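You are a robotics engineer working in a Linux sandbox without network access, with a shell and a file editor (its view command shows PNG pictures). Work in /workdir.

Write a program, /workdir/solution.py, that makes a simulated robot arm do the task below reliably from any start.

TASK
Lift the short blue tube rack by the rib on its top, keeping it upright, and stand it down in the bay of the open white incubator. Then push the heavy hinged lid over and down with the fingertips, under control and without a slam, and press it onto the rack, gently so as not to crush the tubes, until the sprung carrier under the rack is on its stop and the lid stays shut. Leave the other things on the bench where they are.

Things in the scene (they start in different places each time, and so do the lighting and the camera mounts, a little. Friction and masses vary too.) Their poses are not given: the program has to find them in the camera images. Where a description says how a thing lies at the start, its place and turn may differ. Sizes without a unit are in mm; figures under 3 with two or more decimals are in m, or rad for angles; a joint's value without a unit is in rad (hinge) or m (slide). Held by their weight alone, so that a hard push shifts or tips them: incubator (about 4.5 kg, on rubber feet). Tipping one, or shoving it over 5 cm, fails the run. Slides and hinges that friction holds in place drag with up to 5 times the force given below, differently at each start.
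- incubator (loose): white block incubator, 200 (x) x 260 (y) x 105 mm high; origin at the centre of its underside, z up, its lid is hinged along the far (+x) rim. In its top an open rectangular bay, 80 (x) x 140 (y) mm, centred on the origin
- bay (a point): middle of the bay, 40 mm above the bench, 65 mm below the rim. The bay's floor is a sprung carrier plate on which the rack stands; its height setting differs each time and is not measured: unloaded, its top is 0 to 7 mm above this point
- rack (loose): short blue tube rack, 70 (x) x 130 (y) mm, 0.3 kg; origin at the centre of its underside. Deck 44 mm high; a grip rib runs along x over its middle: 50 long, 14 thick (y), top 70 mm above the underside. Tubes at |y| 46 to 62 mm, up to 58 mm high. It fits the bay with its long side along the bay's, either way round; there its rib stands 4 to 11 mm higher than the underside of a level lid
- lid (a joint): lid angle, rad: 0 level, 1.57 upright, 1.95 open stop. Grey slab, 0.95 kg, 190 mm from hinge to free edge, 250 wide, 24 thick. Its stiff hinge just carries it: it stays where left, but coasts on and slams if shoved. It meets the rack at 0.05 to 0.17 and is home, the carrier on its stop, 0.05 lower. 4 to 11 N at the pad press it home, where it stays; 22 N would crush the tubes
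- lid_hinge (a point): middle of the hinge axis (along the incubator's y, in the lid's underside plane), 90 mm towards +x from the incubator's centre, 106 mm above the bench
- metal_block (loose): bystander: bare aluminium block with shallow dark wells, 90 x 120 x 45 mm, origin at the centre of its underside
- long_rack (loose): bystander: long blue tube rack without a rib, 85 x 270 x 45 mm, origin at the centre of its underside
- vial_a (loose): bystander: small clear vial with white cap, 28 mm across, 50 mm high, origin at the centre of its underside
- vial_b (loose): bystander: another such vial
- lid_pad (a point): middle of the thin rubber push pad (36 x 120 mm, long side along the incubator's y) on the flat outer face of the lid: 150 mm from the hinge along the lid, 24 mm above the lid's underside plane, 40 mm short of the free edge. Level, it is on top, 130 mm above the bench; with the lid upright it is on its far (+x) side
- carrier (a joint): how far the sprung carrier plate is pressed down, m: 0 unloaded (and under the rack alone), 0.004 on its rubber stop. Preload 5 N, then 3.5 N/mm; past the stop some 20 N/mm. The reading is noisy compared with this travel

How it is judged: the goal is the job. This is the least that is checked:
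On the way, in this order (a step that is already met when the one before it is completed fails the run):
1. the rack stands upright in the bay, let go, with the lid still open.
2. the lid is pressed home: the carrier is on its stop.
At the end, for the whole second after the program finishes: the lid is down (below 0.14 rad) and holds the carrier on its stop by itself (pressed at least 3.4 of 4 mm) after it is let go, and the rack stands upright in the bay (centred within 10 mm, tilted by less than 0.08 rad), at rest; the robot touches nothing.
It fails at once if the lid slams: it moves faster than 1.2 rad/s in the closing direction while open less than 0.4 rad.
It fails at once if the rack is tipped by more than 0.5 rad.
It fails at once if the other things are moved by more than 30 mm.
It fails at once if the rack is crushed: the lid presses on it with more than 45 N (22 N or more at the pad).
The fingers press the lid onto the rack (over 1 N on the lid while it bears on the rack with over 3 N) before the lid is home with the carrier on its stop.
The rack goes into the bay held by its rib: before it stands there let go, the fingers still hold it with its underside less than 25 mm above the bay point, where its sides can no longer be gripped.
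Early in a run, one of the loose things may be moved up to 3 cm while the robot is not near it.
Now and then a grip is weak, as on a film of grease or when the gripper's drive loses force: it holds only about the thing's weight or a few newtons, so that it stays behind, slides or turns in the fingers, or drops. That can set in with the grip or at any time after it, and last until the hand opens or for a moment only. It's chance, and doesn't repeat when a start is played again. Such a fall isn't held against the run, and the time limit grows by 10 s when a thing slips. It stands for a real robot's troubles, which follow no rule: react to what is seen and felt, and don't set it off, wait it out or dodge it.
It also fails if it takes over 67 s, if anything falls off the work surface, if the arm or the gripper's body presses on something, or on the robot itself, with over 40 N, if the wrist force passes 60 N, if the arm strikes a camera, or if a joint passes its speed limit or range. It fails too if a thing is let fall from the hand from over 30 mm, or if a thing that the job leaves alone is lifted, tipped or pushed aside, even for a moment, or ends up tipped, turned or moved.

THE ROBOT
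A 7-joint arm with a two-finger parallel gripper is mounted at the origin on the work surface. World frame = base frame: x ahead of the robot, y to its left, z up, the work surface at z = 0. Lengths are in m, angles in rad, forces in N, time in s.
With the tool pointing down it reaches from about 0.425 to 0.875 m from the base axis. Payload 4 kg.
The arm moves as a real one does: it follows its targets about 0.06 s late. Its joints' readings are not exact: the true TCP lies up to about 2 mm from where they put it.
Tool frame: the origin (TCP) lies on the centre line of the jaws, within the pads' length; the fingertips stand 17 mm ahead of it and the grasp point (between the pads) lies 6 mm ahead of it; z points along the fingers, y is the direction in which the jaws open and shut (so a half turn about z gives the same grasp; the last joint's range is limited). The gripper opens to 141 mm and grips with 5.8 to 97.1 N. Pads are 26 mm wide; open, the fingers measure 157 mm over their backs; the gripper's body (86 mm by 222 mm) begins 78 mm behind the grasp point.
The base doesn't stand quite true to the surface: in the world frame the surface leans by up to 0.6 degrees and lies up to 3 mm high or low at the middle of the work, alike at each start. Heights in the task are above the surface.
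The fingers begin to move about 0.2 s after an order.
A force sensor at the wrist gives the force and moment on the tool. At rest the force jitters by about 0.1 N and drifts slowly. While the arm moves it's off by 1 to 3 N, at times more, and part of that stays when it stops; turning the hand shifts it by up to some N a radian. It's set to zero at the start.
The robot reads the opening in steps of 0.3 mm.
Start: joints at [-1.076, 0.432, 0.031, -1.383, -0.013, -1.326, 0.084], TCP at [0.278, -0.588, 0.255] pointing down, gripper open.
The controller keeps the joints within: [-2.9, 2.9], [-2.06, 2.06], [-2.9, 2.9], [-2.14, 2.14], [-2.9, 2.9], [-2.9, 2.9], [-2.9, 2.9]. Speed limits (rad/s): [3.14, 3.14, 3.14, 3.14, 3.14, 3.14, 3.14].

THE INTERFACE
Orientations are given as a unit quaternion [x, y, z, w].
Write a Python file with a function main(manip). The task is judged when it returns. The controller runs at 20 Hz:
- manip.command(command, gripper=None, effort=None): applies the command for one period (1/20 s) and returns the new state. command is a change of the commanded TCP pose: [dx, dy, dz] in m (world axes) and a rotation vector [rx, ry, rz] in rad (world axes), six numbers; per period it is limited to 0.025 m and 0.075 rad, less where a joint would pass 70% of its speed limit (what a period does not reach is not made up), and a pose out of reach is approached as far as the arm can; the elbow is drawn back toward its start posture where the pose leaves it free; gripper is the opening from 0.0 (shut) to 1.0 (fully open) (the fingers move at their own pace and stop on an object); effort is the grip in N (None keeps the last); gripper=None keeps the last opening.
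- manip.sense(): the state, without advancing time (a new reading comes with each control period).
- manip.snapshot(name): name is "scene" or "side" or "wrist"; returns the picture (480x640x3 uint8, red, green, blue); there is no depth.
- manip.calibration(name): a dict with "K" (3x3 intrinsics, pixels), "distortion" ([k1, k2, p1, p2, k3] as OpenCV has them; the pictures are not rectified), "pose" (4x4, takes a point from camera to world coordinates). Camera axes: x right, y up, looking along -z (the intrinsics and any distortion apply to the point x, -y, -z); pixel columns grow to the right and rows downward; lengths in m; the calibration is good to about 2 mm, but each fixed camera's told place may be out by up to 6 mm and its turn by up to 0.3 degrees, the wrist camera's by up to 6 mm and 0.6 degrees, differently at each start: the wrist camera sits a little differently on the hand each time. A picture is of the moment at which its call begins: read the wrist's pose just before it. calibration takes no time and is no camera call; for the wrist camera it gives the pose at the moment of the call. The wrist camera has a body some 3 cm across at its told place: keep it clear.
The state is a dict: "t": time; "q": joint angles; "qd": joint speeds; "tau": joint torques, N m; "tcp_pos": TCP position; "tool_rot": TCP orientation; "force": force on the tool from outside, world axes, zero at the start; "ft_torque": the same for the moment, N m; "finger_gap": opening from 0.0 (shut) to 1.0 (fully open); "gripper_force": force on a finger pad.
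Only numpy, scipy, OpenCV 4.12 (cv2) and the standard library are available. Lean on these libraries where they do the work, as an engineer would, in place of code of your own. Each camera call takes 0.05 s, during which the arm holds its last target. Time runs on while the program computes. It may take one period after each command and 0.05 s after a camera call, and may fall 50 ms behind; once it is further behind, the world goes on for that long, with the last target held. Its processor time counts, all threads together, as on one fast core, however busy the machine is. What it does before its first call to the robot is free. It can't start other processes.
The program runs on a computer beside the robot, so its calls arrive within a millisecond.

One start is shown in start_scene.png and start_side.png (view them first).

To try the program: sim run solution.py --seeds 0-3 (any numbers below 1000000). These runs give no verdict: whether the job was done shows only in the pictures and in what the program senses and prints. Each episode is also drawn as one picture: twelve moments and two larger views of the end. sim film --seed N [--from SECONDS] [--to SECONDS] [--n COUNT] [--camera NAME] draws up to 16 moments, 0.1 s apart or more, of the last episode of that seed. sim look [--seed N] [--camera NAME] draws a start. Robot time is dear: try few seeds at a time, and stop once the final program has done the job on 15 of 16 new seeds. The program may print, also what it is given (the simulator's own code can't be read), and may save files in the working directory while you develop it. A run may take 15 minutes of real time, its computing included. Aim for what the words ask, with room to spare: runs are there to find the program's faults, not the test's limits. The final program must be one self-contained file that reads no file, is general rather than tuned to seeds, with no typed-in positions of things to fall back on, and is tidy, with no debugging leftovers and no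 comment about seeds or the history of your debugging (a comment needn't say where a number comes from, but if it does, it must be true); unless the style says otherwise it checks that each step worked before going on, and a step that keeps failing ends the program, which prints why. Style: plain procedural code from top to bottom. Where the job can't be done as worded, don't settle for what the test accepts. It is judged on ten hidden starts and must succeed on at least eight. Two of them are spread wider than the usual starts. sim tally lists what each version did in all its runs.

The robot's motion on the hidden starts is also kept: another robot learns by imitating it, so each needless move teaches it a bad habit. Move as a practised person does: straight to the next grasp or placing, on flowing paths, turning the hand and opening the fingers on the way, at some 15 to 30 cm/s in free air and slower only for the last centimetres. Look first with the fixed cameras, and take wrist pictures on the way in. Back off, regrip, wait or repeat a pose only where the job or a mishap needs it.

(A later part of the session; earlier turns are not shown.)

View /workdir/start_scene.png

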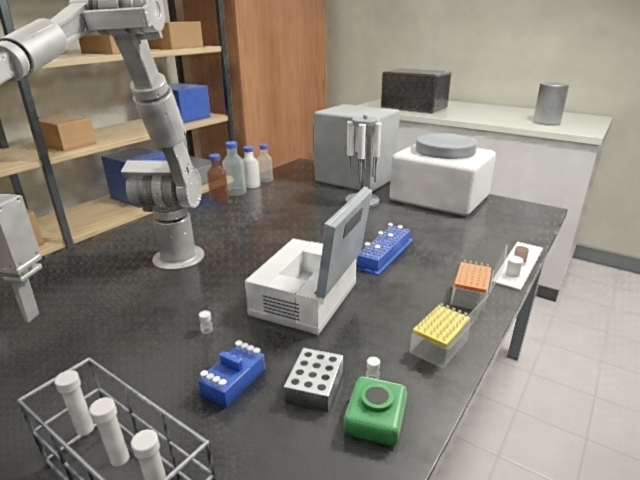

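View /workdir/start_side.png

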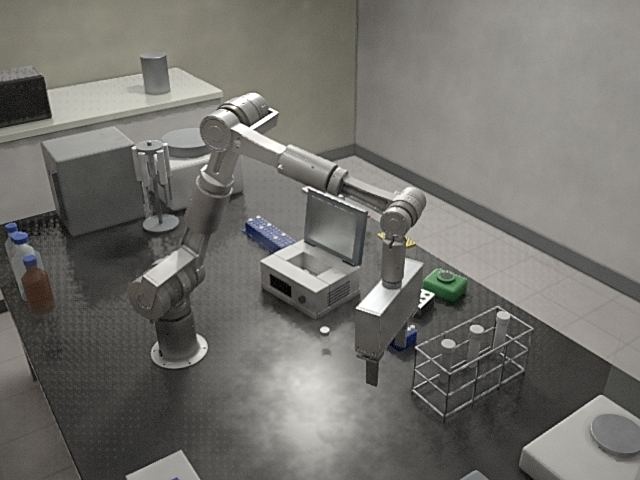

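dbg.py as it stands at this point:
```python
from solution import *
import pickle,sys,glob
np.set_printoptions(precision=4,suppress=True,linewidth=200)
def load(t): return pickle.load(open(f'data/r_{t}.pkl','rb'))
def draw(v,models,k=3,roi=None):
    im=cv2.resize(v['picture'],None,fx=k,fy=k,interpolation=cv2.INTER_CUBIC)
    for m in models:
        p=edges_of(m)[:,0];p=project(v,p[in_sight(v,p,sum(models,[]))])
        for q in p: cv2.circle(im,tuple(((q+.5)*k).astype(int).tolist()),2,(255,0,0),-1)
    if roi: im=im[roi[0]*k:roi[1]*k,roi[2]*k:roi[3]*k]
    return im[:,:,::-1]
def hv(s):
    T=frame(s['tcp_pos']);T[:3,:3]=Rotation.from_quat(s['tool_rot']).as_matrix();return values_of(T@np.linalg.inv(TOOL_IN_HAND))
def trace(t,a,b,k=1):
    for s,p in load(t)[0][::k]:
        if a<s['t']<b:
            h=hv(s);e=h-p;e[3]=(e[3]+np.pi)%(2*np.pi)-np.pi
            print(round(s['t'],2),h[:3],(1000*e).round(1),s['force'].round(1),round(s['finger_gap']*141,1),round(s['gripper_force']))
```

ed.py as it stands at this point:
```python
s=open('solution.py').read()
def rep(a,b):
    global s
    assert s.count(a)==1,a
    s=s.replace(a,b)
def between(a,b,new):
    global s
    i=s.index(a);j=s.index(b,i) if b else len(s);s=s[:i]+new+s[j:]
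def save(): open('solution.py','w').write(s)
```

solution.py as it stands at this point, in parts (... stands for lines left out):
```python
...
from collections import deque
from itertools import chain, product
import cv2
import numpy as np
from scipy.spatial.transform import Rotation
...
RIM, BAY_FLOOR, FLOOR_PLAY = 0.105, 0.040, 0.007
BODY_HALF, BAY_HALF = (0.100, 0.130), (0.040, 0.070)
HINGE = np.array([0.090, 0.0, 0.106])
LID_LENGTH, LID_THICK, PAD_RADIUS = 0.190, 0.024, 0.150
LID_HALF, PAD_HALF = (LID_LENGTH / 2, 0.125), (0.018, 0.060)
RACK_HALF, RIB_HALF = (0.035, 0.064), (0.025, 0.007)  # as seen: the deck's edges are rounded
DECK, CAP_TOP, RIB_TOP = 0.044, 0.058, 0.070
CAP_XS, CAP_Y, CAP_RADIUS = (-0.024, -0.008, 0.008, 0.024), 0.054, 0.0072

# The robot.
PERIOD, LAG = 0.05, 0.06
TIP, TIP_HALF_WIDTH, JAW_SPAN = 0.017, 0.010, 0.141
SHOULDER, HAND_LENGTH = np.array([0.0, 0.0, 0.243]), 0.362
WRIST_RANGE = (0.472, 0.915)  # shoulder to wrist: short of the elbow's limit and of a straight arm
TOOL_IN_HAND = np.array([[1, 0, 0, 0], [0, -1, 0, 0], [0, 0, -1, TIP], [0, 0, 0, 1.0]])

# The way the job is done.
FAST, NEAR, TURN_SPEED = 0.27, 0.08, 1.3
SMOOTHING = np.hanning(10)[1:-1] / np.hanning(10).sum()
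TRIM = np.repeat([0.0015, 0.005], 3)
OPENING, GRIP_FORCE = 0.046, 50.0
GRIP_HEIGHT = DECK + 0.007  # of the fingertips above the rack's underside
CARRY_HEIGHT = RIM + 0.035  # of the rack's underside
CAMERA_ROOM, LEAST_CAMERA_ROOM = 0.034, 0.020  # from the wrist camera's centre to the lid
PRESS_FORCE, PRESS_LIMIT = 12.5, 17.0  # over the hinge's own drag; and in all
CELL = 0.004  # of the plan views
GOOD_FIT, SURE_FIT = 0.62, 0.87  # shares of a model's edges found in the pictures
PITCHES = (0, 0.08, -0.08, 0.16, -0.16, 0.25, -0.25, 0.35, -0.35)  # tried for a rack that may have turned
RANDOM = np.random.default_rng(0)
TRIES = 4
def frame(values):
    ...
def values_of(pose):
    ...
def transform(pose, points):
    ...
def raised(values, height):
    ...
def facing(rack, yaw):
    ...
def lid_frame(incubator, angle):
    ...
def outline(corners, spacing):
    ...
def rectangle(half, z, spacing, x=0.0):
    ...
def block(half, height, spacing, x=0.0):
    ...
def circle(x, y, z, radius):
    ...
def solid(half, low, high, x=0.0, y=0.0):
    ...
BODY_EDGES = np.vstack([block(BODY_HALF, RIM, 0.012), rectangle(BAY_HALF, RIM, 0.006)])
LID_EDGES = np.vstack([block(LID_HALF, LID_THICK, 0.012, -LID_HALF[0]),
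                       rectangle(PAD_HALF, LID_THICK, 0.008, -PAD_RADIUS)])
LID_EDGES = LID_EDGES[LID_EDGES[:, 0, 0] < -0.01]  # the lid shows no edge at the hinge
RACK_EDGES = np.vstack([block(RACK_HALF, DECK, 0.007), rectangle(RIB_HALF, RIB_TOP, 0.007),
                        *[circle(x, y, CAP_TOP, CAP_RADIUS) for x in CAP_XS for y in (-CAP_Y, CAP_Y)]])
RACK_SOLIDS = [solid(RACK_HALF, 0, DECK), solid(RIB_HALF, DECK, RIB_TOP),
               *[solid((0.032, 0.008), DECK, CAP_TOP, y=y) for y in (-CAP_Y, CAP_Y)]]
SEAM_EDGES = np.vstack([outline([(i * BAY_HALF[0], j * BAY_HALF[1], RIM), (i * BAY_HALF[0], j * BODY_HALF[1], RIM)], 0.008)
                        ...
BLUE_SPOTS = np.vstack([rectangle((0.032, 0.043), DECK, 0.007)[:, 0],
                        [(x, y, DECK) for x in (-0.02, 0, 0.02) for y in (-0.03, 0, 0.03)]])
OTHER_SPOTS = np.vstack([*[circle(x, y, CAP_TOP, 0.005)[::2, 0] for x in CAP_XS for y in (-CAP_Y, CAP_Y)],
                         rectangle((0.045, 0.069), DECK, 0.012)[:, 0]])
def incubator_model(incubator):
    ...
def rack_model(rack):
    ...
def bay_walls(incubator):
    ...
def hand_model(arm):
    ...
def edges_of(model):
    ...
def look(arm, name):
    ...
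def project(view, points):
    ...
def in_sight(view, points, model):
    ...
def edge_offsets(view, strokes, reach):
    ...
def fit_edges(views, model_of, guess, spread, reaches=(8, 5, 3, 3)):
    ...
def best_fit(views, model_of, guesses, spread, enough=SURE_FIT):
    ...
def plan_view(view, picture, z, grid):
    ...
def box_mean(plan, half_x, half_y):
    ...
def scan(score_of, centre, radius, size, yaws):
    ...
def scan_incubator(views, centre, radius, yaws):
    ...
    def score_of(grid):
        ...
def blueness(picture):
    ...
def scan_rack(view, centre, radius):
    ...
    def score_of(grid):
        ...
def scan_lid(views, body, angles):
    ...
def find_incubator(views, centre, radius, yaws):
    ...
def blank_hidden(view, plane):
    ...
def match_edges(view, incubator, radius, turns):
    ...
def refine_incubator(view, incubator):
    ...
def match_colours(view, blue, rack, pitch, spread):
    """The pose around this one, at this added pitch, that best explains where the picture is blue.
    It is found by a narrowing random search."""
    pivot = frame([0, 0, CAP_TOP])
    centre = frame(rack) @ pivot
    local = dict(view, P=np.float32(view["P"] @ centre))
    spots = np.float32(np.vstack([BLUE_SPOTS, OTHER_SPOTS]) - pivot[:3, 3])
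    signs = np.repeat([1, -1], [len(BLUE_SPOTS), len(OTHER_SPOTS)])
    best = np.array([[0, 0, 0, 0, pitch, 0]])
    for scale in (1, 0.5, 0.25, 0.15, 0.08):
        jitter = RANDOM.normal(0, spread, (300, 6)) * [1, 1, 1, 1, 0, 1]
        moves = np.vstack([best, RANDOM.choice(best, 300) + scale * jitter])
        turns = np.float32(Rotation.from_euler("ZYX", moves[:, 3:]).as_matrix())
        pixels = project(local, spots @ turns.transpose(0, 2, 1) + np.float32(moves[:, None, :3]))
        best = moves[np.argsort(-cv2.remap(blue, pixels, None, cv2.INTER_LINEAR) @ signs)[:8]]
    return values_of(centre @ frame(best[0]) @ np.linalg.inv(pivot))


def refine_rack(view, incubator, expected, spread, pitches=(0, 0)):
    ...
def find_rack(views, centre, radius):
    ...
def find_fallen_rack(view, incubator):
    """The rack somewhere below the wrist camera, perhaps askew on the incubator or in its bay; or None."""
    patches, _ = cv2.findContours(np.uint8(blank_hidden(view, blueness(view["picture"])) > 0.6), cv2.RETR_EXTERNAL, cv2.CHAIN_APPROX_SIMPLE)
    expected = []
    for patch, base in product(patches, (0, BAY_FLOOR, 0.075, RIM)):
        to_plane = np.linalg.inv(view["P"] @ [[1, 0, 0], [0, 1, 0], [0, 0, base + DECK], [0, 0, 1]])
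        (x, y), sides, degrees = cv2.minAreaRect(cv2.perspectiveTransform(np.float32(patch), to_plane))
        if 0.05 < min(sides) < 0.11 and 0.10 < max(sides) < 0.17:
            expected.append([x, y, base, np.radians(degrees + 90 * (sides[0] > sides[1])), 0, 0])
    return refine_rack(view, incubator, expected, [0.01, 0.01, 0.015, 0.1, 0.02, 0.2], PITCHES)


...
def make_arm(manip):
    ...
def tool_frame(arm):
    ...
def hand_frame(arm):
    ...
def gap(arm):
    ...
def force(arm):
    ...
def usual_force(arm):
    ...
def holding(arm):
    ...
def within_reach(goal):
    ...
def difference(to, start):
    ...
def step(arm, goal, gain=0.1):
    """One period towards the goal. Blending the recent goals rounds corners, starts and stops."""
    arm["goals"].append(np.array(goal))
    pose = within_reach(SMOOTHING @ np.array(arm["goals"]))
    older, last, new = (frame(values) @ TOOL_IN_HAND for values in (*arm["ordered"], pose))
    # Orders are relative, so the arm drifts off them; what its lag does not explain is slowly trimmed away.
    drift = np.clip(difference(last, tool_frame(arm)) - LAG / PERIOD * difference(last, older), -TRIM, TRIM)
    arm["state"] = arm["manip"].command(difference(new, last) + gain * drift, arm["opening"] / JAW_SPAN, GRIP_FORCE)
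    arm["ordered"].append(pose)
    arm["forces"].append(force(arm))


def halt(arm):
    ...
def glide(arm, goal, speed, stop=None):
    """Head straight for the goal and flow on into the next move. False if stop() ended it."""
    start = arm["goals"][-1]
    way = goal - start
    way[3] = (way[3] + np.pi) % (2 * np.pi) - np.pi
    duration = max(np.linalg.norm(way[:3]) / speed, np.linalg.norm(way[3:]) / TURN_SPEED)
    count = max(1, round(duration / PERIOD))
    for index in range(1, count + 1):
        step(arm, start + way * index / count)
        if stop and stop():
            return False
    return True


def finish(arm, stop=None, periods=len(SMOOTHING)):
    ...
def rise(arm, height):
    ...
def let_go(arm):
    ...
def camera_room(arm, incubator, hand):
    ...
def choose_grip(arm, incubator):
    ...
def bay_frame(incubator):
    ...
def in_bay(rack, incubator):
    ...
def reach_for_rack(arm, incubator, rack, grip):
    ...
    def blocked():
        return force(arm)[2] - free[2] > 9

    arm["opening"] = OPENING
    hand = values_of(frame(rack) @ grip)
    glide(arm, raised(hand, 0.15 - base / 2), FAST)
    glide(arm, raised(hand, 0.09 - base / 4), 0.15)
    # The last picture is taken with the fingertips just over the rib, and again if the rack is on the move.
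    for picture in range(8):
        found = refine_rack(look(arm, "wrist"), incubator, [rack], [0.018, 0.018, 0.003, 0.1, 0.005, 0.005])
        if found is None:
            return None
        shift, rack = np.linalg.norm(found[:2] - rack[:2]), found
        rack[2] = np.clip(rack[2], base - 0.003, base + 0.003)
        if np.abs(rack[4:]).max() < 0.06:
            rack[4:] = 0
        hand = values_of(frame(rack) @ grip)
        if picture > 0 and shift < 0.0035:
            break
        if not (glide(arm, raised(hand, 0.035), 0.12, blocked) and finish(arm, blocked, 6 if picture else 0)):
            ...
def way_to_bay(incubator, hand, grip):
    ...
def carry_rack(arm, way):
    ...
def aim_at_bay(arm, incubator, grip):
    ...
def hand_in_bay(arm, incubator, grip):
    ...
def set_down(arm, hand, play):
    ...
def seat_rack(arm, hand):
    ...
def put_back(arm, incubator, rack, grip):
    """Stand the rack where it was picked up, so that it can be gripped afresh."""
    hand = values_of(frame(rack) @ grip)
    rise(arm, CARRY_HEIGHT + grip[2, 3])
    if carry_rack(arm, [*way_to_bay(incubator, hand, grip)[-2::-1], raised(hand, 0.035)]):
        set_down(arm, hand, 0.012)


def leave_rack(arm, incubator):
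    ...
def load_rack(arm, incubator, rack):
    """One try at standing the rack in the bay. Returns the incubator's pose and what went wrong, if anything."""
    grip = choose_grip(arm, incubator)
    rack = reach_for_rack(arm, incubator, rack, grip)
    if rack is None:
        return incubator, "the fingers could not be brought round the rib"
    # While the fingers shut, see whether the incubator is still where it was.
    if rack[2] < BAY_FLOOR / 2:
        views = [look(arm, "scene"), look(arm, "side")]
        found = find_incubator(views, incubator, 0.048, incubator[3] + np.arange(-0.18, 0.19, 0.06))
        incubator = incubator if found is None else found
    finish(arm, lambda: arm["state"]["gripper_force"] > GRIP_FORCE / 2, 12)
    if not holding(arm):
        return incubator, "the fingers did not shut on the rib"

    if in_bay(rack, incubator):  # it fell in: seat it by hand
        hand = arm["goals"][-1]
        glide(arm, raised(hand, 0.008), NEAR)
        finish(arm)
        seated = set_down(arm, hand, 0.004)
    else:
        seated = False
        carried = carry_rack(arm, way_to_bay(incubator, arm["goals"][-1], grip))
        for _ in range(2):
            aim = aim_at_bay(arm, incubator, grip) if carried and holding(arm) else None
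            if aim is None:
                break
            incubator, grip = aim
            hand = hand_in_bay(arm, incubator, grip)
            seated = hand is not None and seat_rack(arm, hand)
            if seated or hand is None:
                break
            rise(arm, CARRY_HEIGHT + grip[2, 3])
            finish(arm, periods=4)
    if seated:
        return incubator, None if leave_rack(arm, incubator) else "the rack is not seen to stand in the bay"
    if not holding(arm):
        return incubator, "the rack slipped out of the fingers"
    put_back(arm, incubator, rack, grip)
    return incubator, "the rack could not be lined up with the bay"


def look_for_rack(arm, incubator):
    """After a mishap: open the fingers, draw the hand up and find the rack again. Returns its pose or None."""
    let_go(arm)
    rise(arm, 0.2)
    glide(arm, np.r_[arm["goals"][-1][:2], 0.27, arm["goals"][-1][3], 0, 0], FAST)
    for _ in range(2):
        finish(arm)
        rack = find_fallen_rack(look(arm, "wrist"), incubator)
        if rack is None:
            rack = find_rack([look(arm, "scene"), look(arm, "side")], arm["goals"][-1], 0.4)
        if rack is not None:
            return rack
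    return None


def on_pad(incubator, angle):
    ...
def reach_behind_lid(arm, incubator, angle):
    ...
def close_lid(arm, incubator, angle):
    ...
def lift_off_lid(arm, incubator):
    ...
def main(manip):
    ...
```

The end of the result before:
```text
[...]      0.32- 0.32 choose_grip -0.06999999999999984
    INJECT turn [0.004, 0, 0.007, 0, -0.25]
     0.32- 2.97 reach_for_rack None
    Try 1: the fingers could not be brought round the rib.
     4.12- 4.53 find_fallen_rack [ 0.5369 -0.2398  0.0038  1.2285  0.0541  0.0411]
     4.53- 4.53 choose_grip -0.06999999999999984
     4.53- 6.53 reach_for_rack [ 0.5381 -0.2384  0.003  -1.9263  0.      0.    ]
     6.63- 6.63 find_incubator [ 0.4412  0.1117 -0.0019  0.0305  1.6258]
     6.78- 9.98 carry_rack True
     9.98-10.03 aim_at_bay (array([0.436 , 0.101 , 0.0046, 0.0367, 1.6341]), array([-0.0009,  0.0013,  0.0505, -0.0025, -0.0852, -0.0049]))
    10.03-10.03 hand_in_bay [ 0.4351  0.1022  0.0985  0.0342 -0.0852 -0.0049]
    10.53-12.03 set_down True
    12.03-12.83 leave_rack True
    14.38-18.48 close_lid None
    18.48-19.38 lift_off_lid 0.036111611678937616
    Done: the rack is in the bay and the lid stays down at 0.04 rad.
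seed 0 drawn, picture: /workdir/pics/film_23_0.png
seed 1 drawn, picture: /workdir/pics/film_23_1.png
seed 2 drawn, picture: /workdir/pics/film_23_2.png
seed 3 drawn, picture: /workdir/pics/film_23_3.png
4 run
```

```bash
cd /workdir; cat > t8.py <<'E'
from dbg import *
o=[]
for t,a,b in eval(sys.argv[1]):
    L,S,E=load(t)
    for n,t0,t1,i,r in E:
        if n=='best_fit' and a<t0<b:
            print(t,round(t0,2),r,values_of(S[i-1][2]['hand']));o.append(draw(S[i-1][2],[] if r[0] is None else [(rack_model if len(r[0])==6 else incubator_model)(r[0])],1))
while len(o)%3:o.append(o[0]*0)
cv2.imwrite('pics/o.png',np.vstack([np.hstack(o[i:i+3]) for i in range(0,len(o),3)]))
E
python3 t8.py "[('144fa',7,13),('3f791',0,5)]"
```

View /workdir/pics/o.png

```text
144fa 7.08 (array([0.3983, 0.131 , 0.015 , 0.1528, 0.0511, 0.2132]), np.float64(0.6172839506172839)) [ 0.4147  0.1277  0.2691  0.1817 -0.0049  0.0001]
144fa 8.65 (array([0.3992, 0.1309, 0.017 , 0.1594, 0.0467, 0.2053]), np.float64(0.6257668711656442)) [ 0.4133  0.1278  0.2696  0.1799 -0.0004  0.0017]
144fa 10.22 (array([0.3929, 0.1464, 0.0075, 0.0691, 0.0765, 0.2054]), np.float64(0.4666666666666667)) [0.4058 0.1149 0.1901 0.1471 0.0256 0.1973]
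144fa 11.18 (array([ 0.4147,  0.0939,  0.08  ,  0.1848,  0.0034, -0.5823]), np.float64(0.8776595744680851)) [0.4021 0.1223 0.2686 0.1586 0.0019 0.0019]
144fa 11.93 (array([ 0.4132,  0.092 ,  0.0805,  0.1791,  0.0168, -0.592 ]), np.float64(0.8546511627906976)) [ 0.4101  0.1255  0.2291  0.1958 -0.0178 -0.54  ]
144fa 12.28 (array([ 0.4131,  0.0914,  0.0799,  0.1762,  0.0209, -0.5903]), np.float64(0.8297872340425532)) [ 0.4086  0.1218  0.1847  0.1964 -0.007  -0.5834]
3f791 2.42 (array([ 0.5567, -0.2362, -0.003 , -1.9054,  0.    ,  0.    ]), np.float64(0.8051948051948052)) [ 0.5603 -0.2446  0.1845 -1.9194 -0.3177  0.0041]
3f791 2.97 (array([ 0.5421, -0.2309, -0.0022, -1.92  ,  0.0005,  0.0016]), np.float64(0.38571428571428573)) [ 0.5564 -0.246   0.1162 -1.9136 -0.3206 -0.0022]
3f791 4.12 (array([ 0.5369, -0.2398,  0.0038,  1.2285,  0.0541,  0.0411]), np.float64(0.8453038674033149)) [ 0.5522 -0.2446  0.2686 -1.9169 -0.004  -0.0043]
```

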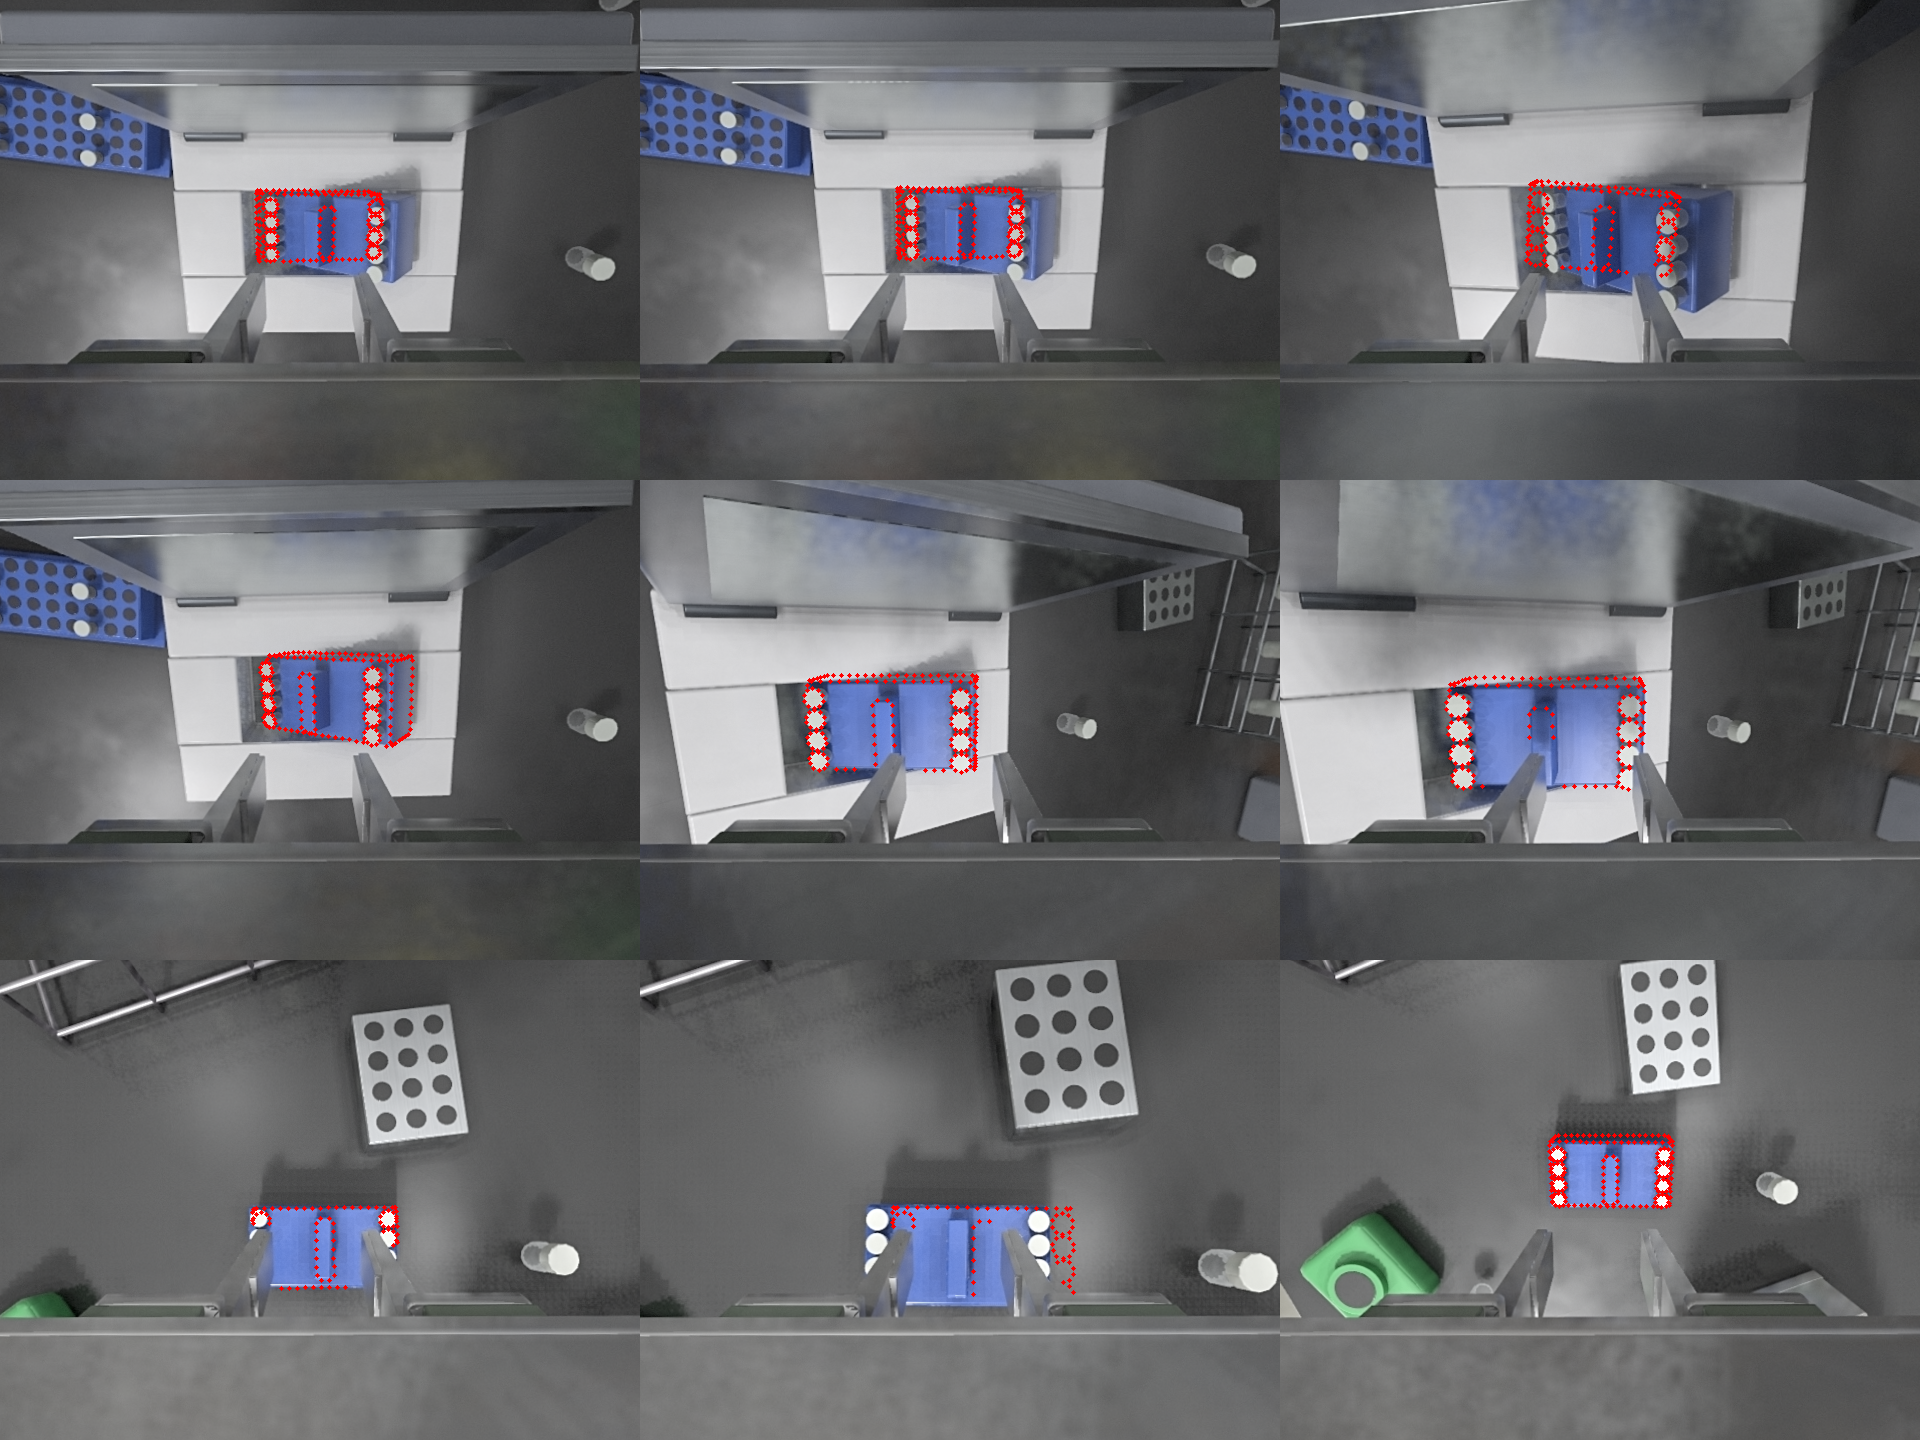

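```bash
cd /workdir; python3 - <<'E'
from ed import *
rep("signs = np.repeat([1, -1], [len(BLUE_SPOTS), len(OTHER_SPOTS)])","weights = np.repeat([1 / len(BLUE_SPOTS), -1 / len(OTHER_SPOTS)], [len(BLUE_SPOTS), len(OTHER_SPOTS)])")
rep("@ signs)","@ weights)")
rep('''    for patch, base in product(patches, (0, BAY_FLOOR, 0.075, RIM)):''','''    # It may be on the bench, in the bay, on top of the incubator, or down in the bay with one end only.
    for (base, roll), patch in product(((0, 0), (BAY_FLOOR, 0), (RIM, 0), (0.08, 0.5), (0.08, -0.5)), patches):''')
rep("(sides[0] > sides[1])), 0, 0])","(sides[0] > sides[1])), 0, roll])")
rep("0.02, 0.2], PITCHES)","0.02, 0.12], PITCHES)")
rep("np.abs(rack[4:]).max() < 0.06","np.abs(rack[4:]).max() < 0.1")
rep('''        if not (glide(arm, raised(hand, 0.035), 0.12, blocked)''','''        hover = values_of(frame(rack) @ frame([0, 0, 0.035]) @ grip)
        if not (glide(arm, hover, 0.12, blocked)''')
rep('''    rise(arm, 0.2)
    glide(arm, np.r_[arm["goals"][-1][:2], 0.27, arm["goals"][-1][3], 0, 0], FAST)
''','''    x, y, z, yaw, _, _ = arm["goals"][-1]
    rise(arm, 0.17)
    glide(arm, np.array([x, y, 0.2 if z < 0.15 else 0.26, yaw, 0, 0]), FAST)
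''')
save()
E
cat > t9.py <<'E'
from dbg import *
tags=sys.argv[1:];im=np.full((260*len(tags),1900,3),255,np.uint8)
for k,t in enumerate(tags):
    L,S,E=load(t);T=np.array([s['t'] for s,p in L]);H=np.array([hv(s) for s,p in L]);P=np.array([p for s,p in L]);QD=np.array([s['qd'] for s,p in L]);Q=np.array([s['q'] for s,p in L])
    v=np.r_[0,np.linalg.norm(np.diff(H[:,:3],axis=0),axis=1)/np.diff(T)]
    e=np.r_[0,0,np.linalg.norm(H[2:,:3]-.8*P[1:-1,:3]-.2*P[:-2,:3],axis=1)];F=np.array([np.linalg.norm(s['force']) for s,p in L])
    y0=260*k+250
    for g in range(0,31,10):cv2.line(im,(0,y0-g*7),(1900,y0-g*7),(220,220,220))
    for x in range(22):cv2.putText(im,str(x),(x*90,y0+9),0,.4,(0,0,0))
    for y,c in((v*700,(255,0,0)),(e*7000,(0,0,255)),(F*7,(0,150,0)),(abs(QD).max(1)*70,(150,150,150))):cv2.polylines(im,[np.c_[T*90,y0-y].astype(np.int32)],False,c)
    i=abs(QD).max(1).argmax();print(t,T[i],QD[i],Q[i],'q4',Q[:,3].min(),Q[:,3].max(),'q6',Q[:,5].min(),'q7',abs(Q[:,6]).max())
cv2.imwrite('pics/o.png',im)
E
python3 t9.py 83c83 db540 3f791
```

View /workdir/pics/o.png

```text
83c83 13.6917 [-0.1375  1.2554  0.4318  2.093  -0.2648 -1.4821  0.0835] [-0.0832  0.6738  0.1424 -0.8179 -0.0278 -1.9217  0.2247] q4 -1.889285016334286 -0.6521480998537217 q6 -2.000038751034362 q7 0.9910755594375493
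db540 13.2917 [-0.1782  1.2484  0.4536  2.1152 -0.2511 -1.4722  0.0849] [ 0.0063  0.6946  0.1298 -0.7766 -0.0099 -1.9305  0.2783] q4 -1.8162038853593707 -0.6495867321283568 q6 -2.0003634436966062 q7 0.38027626414719684
3f791 13.8833 [-0.3363  0.9815  0.283   1.3579  0.0082 -1.0182 -0.0176] [ 0.2482  0.428  -0.0109 -1.2075  0.0577 -1.7732  0.2051] q4 -2.124993593422554 -0.978431581828609 q6 -1.9341635590044515 q7 1.9448222244538111
```

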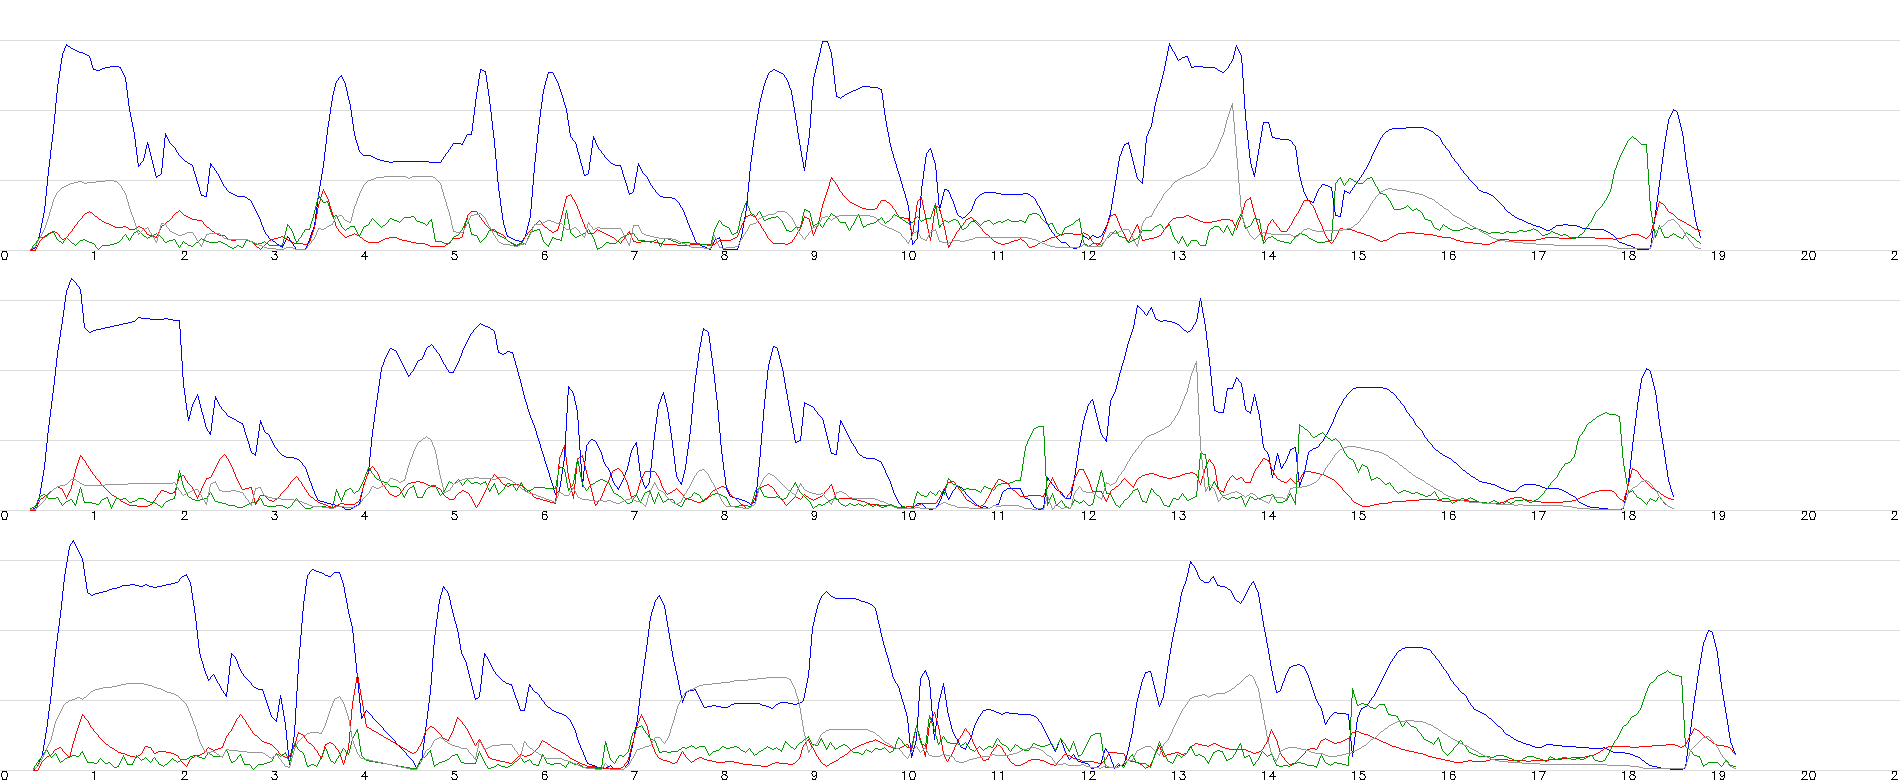

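```bash
cd /workdir; python3 - <<'E'
from ed import *
rep('''    arm["goals"].append(np.array(goal))
    pose = within_reach(SMOOTHING @ np.array(arm["goals"]))
''','''    arm["goals"].append(within_reach(goal))
    pose = SMOOTHING @ np.array(arm["goals"])
''')
rep("way = goal - start","way = within_reach(goal) - start")
rep("(0.472, 0.915)","(0.472, 0.905)")
rep("0.27, 0.08, 1.3","0.27, 0.08, 1.4")
rep("CARRY_HEIGHT = RIM + 0.035","CARRY_HEIGHT = RIM + 0.045")
rep('''        carried = carry_rack(arm, way_to_bay(incubator, arm["goals"][-1], grip))
        for _ in range(2):
            aim = aim_at_bay(arm, incubator, grip) if carried and holding(arm) else None
''','''        carried = carry_rack(arm, way_to_bay(incubator, arm["goals"][-1], grip))
        for _ in range(2):
            carried = carried and glide(arm, raised(arm["goals"][-1], -0.01), 0.04, lambda: not holding(arm))
            aim = aim_at_bay(arm, incubator, grip) if carried else None
''')
rep('''            rise(arm, CARRY_HEIGHT + grip[2, 3])
            finish(arm, periods=4)
''','''            rise(arm, CARRY_HEIGHT + grip[2, 3])
''')
save()
E
python3 -c "
from dbg import *
trace('db540',10,11.8)"
mk(){ (cat solution.py hook.py; echo "MODES=$1"; cat inj.py) > dev.py; }
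mk "{'83c83':('turn',[.003,0,.008,0,-.13]),'144fa':('turn',[0,0,.005,0,.22]),'db540':('drop',lambda p:p[2]>.055),'3f791':('drop',lambda p:p[1]>-.15)}"; sim run dev.py --seeds 0-3 | grep -v best_fit
```

```text
10.04 [0.553  0.0311 0.0957] [-0.3 -0.1  0.2 -0.1  0.8 -0.3] [-0.   0.4  0.3] 37.1 0
10.09 [0.5529 0.031  0.0957] [-0.4 -0.1  0.1 -0.1  0.9 -0.3] [ 0.1 -0.   0.3] 30.5 0
10.14 [0.5528 0.031  0.0956] [-0.5 -0.1  0.1 -0.1  0.9 -0.3] [ 0.1  0.3 -0. ] 23.5 0
10.19 [0.5528 0.0315 0.0956] [-0.5  0.3  0.   0.5  0.9  0.7] [0.  2.6 0.6] 16.6 1
10.24 [0.5529 0.032  0.0955] [-0.4  0.8  0.   1.5  0.5  0.5] [0.7 0.4 1.9] 13.8 50
10.29 [0.5528 0.0319 0.0955] [-0.5  0.7 -0.1  1.3  0.5  0.6] [1.1 1.3 1. ] 13.8 50
10.34 [0.5528 0.0319 0.0955] [-0.5  0.7 -0.6  1.2  0.4  0.5] [1.3 1.7 1.6] 13.8 50
10.39 [0.5528 0.0318 0.0956] [-0.5  0.7 -1.6  1.1  0.3  0.4] [1.  1.8 0.4] 13.8 50
10.44 [0.5524 0.0314 0.0956] [-0.9  0.3 -3.   0.3  1.5 -0.2] [ 0.9  0.8 -2.5] 13.8 50
10.49 [0.5513 0.0306 0.0961] [-2.  -0.6 -4.3 -1.   4.7 -1.8] [-1.2 -0.2 -1.9] 13.8 50
10.54 [0.5512 0.0306 0.0968] [-2.1 -0.5 -5.1 -3.2  6.3 -2. ] [ 0.5  1.  -4.3] 13.8 50
10.59 [0.5511 0.0306 0.0982] [-2.2 -0.6 -4.7 -6.   6.9 -2.2] [-0.2  0.9 -3.5] 13.8 50
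10.64 [0.5517 0.0305 0.0999] [-1.7 -0.6 -3.5 -5.6  5.8 -2.1] [ 0.1  0.8 -3.4] 13.8 50
10.69 [0.5524 0.0304 0.1013] [-0.9 -0.7 -2.3 -4.2  3.9 -1.8] [ 0.6  0.9 -2.6] 13.8 50
10.74 [0.553  0.0304 0.1022] [-0.3 -0.8 -1.3 -2.9  2.2 -1.4] [ 0.1  0.5 -3.1] 13.8 50
10.79 [0.5533 0.0304 0.1028] [ 0.  -0.8 -0.6 -2.   0.9 -1. ] [-0.1 -0.  -2.9] 13.8 50
10.84 [0.5535 0.0305 0.1033] [ 0.2 -0.6  0.2 -1.2  0.1 -0.6] [-0.1 -0.1 -2.9] 13.8 50
10.89 [0.5535 0.0307 0.1034] [ 0.2 -0.5  1.1 -0.5 -0.  -0.4] [ 0.1  0.1 -2.5] 13.8 50
10.94 [0.5533 0.0308 0.1033] [ 0.  -0.3  2.2 -0.   0.2 -0.2] [-0.2  0.1 -3.3] 13.8 50
10.99 [0.5534 0.031  0.1034] [ 0.  -0.2  3.5  0.4  0.  -0.1] [ 0.3  0.  -3. ] 13.8 50
11.04 [0.5537 0.0311 0.1033] [ 0.3 -0.   4.8  0.5 -1.1  0.4] [-0.8  0.3 -2.6] 13.8 50
11.09 [0.5539 0.0312 0.1031] [ 0.6  0.1  5.7 -0.6 -1.9  1. ] [-3.6  0.7  0. ] 13.8 50
11.14 [0.5539 0.0313 0.1018] [ 0.6  0.2  5.4 -1.  -2.2  1.2] [-3.7  0.7 -0.8] 13.8 50
11.19 [0.5539 0.0314 0.1003] [ 0.6  0.3  4.8 -0.5 -2.3  1.3] [-3.8  0.6 -0.2] 13.8 50
11.24 [0.5539 0.0315 0.0988] [ 0.6  0.3  4.1  0.  -2.2  1.2] [-3.9  0.6 -0.2] 13.8 50
11.29 [0.5538 0.0315 0.0972] [ 0.5  0.3  3.5  0.5 -2.   1. ] [-4.   1.1 -0.3] 13.8 50
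11.34 [0.5538 0.0315 0.0957] [ 0.5  0.3  2.9  0.9 -1.7  0.9] [-4.   1.  -0.6] 13.8 50
11.39 [0.5539 0.0314 0.0949] [ 0.6  0.3  2.9  0.8 -1.5  0.7] [-5.7  1.   6.7] 13.8 50
11.44 [0.5539 0.0314 0.0941] [ 0.6  0.3  2.2  0.8 -1.3  0.5] [-5.7  1.2  8.5] 13.8 50
11.49 [0.5539 0.0314 0.0939] [ 0.6  0.3  2.   0.7 -1.2  0.5] [-6.2  1.6  9.6] 13.8 50
11.54 [0.5539 0.0314 0.0939] [ 0.6  0.3  1.9  0.7 -1.3  0.5] [-5.9  1.6 10.2] 13.8 50
11.59 [0.5539 0.0314 0.0938] [ 0.6  0.3  1.8  0.7 -1.4  0.5] [-5.9  1.7 10.2] 13.8 50
11.64 [0.5562 0.0314 0.0933] [ 2.8  0.2  1.3  5.1 -6.9  1.7] [-0.   0.6  0. ] 16.9 0
11.69 [0.5579 0.0312 0.0929] [  4.6   0.1   0.9   4.7 -11.2   2.6] [2.2 0.3 0.8] 22.7 0
11.74 [0.5566 0.0308 0.0924] [ 3.3 -0.3  0.3  4.3 -7.8  1.3] [-0.1  0.5  0.4] 29.4 0
11.79 [0.5554 0.0305 0.0923] [ 2.  -0.6 -0.7  3.3 -4.5  0.1] [-0.4 -0.2  1.2] 36.3 0
seed 0: ran (16.55 s, 0.3 s of it while the program computed)
  peaks (forces smoothed over 0.04 s; joint_speed as a share of its limit): {'wrist_N': 14.59, 'joint_speed': 0.43}
  printed:
    tag 83c83
     0.10- 0.23 find_incubator [ 0.5329 -0.0131  0.0001 -0.1967  1.8038]
     0.23- 0.29 find_rack [ 0.4111 -0.3745  0.      1.4903 -0.      0.0004]
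     0.29- 0.29 choose_grip 0.0
    INJECT turn [0.003, 0, 0.008, 0, -0.13]
     0.29- 2.94 reach_for_rack [ 0.4233 -0.3747  0.0022 -1.641   0.      0.    ]
     3.04- 3.04 find_incubator [ 0.5298 -0.016   0.0009 -0.1943  1.8078]
     3.19- 5.94 carry_rack True
     6.19- 6.29 aim_at_bay (array([ 0.5288, -0.0193,  0.0021, -0.1941,  1.8226]), array([ 0.0024,  0.0028,  0.0588, -0.0056, -0.1391, -0.0014]))
     6.29- 6.29 hand_in_bay [ 0.5318 -0.017   0.1044 -0.1997 -0.1391 -0.0014]
     6.79- 8.09 set_down True
     8.09- 8.89 leave_rack True
    10.54-14.34 close_lid None
    14.34-15.25 lift_off_lid 0.08006281048943738
    Done: the rack is in the bay and the lid stays down at 0.08 rad.
seed 1: ran (12.52 s, 0.28 s of it while the program computed)
  peaks (forces smoothed over 0.04 s; joint_speed as a share of its limit): {'wrist_N': 18.05, 'joint_speed': 0.29}
  printed:
    tag 144fa
     0.10- 0.23 find_incubator [ 0.4133  0.1268 -0.0015  0.1795  1.6798]
     0.23- 0.33 find_rack [ 0.4616 -0.3954 -0.      0.376   0.0001  0.0001]
     0.33- 0.33 choose_grip -0.020000000000000018
    INJECT turn [0, 0, 0.005, 0, 0.22]
     0.33- 2.38 reach_for_rack None
    Try 1: the fingers could not be brought round the rib.
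     3.33- 3.33 find_fallen_rack [ 0.4557 -0.3924  0.0012  0.3717  0.0203  0.0098]
     3.33- 3.33 choose_grip -0.020000000000000018
     3.33- 4.97 reach_for_rack None
    Try 2: the fingers could not be brought round the rib.
     5.97- 5.97 find_fallen_rack [ 0.4461 -0.4114  0.0017  0.3725  0.0345  0.0119]
     5.97- 5.97 choose_grip -0.020000000000000018
     5.97- 7.58 reach_for_rack None
    Try 3: the fingers could not be brought round the rib.
     8.57- 8.57 find_fallen_rack [ 0.4464 -0.4113  0.0017  0.3725  0.0322  0.0104]
     8.57- 8.57 choose_grip -0.020000000000000018
     8.57-10.18 reach_for_rack None
    Try 4: the fingers could not be brought round the rib.
    11.18-11.18 find_fallen_rack [ 0.4462 -0.4114  0.0009  0.3737  0.0288  0.009 ]
    Stopped: the rack could not be stood in the bay.
seed 2: ran (20.34 s, 0.24 s of it while the program computed)
  peaks (forces smoothed over 0.04 s; joint_speed as a share of its limit): {'wrist_N': 13.49, 'joint_speed': 0.39}
  printed:
    tag db540
     0.10- 0.26 find_incubator [ 0.5453  0.019  -0.0017 -0.1612  1.7536]
     0.26- 0.34 find_rack [ 0.5309 -0.2657  0.      2.435  -0.0001  0.    ]
     0.34- 0.34 choose_grip 0.0
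     0.34- 3.59 reach_for_rack [ 0.5277 -0.2678 -0.0004 -0.7079  0.      0.    ]
     3.69- 3.69 find_incubator [ 0.5561  0.0472 -0.0015 -0.1641  1.751 ]
    INJECT drop [ 0.0186 -0.3145  0.0604]
     3.84- 4.49 carry_rack False
    Try 1: the rack slipped out of the fingers.
     5.39- 5.39 find_fallen_rack [ 0.5171 -0.2721 -0.0027  2.451  -0.0012  0.0524]
     5.39- 5.39 choose_grip 0.0
     5.39- 7.39 reach_for_rack [ 0.519  -0.2693 -0.0002 -0.6978  0.      0.    ]
     7.49- 7.49 find_incubator [ 0.5558  0.048  -0.0017 -0.1614  1.7504]
     7.64- 9.79 carry_rack True
    10.04-10.09 aim_at_bay (array([ 0.5507,  0.0332,  0.0001, -0.1669,  1.7673]), array([-0.0012,  0.0025,  0.0503,  0.0022, -0.0133,  0.0038]))
    10.09-10.09 hand_in_bay [ 0.5499  0.0358  0.0939 -0.1647 -0.0133  0.0038]
    10.59-11.94 set_down True
    11.94-12.74 leave_rack True
    14.39-18.19 close_lid None
    18.19-19.04 lift_off_lid 0.06063198866254882
    Done: the rack is in the bay and the lid stays down at 0.06 rad.
seed 3: ran (13.42 s, 1.07 s of it while the program computed)
  peaks (forces smoothed over 0.04 s; joint_speed as a share of its limit): {'wrist_N': 55.4, 'joint_speed': 0.46}
  printed:
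    tag 3f791
     0.10- 0.24 find_incubator [ 0.4413  0.1114 -0.0023  0.0301  1.6262]
     0.24- 0.32 find_rack [ 0.559  -0.2419 -0.      1.2148 -0.0001  0.0001]
     0.32- 0.32 choose_grip -0.06999999999999984
     0.32- 3.72 reach_for_rack [ 0.5581 -0.2389  0.003  -1.9262  0.      0.    ]
     3.82- 3.82 find_incubator [ 0.4407  0.1116 -0.002   0.031   1.6253]
    INJECT drop [ 0.     -0.1385  0.201 ]
     3.97- 6.82 carry_rack False
    Try 1: the rack slipped out of the fingers.
     7.62- 7.89 find_fallen_rack None
     7.99- 8.07 find_rack None
     8.52- 8.65 find_fallen_rack [0.4017 0.0958 0.0157 1.6817 0.3645 0.1176]
     8.65- 8.65 choose_grip -0.06999999999999984
     8.65-10.25 reach_for_rack None
    Try 2: the fingers could not be brought round the rib.
    11.10-11.10 find_fallen_rack None
    11.20-11.27 find_rack None
    11.72-11.96 find_fallen_rack None
    12.06-12.12 find_rack None
    Stopped: the rack is not found standing anywhere.
seed 0 drawn, picture: /workdir/pics/film_27_0.png
seed 1 drawn, picture: /workdir/pics/film_27_1.png
seed 2 drawn, picture: /workdir/pics/film_27_2.png
seed 3 drawn, picture: /workdir/pics/film_27_3.png
4 run
```

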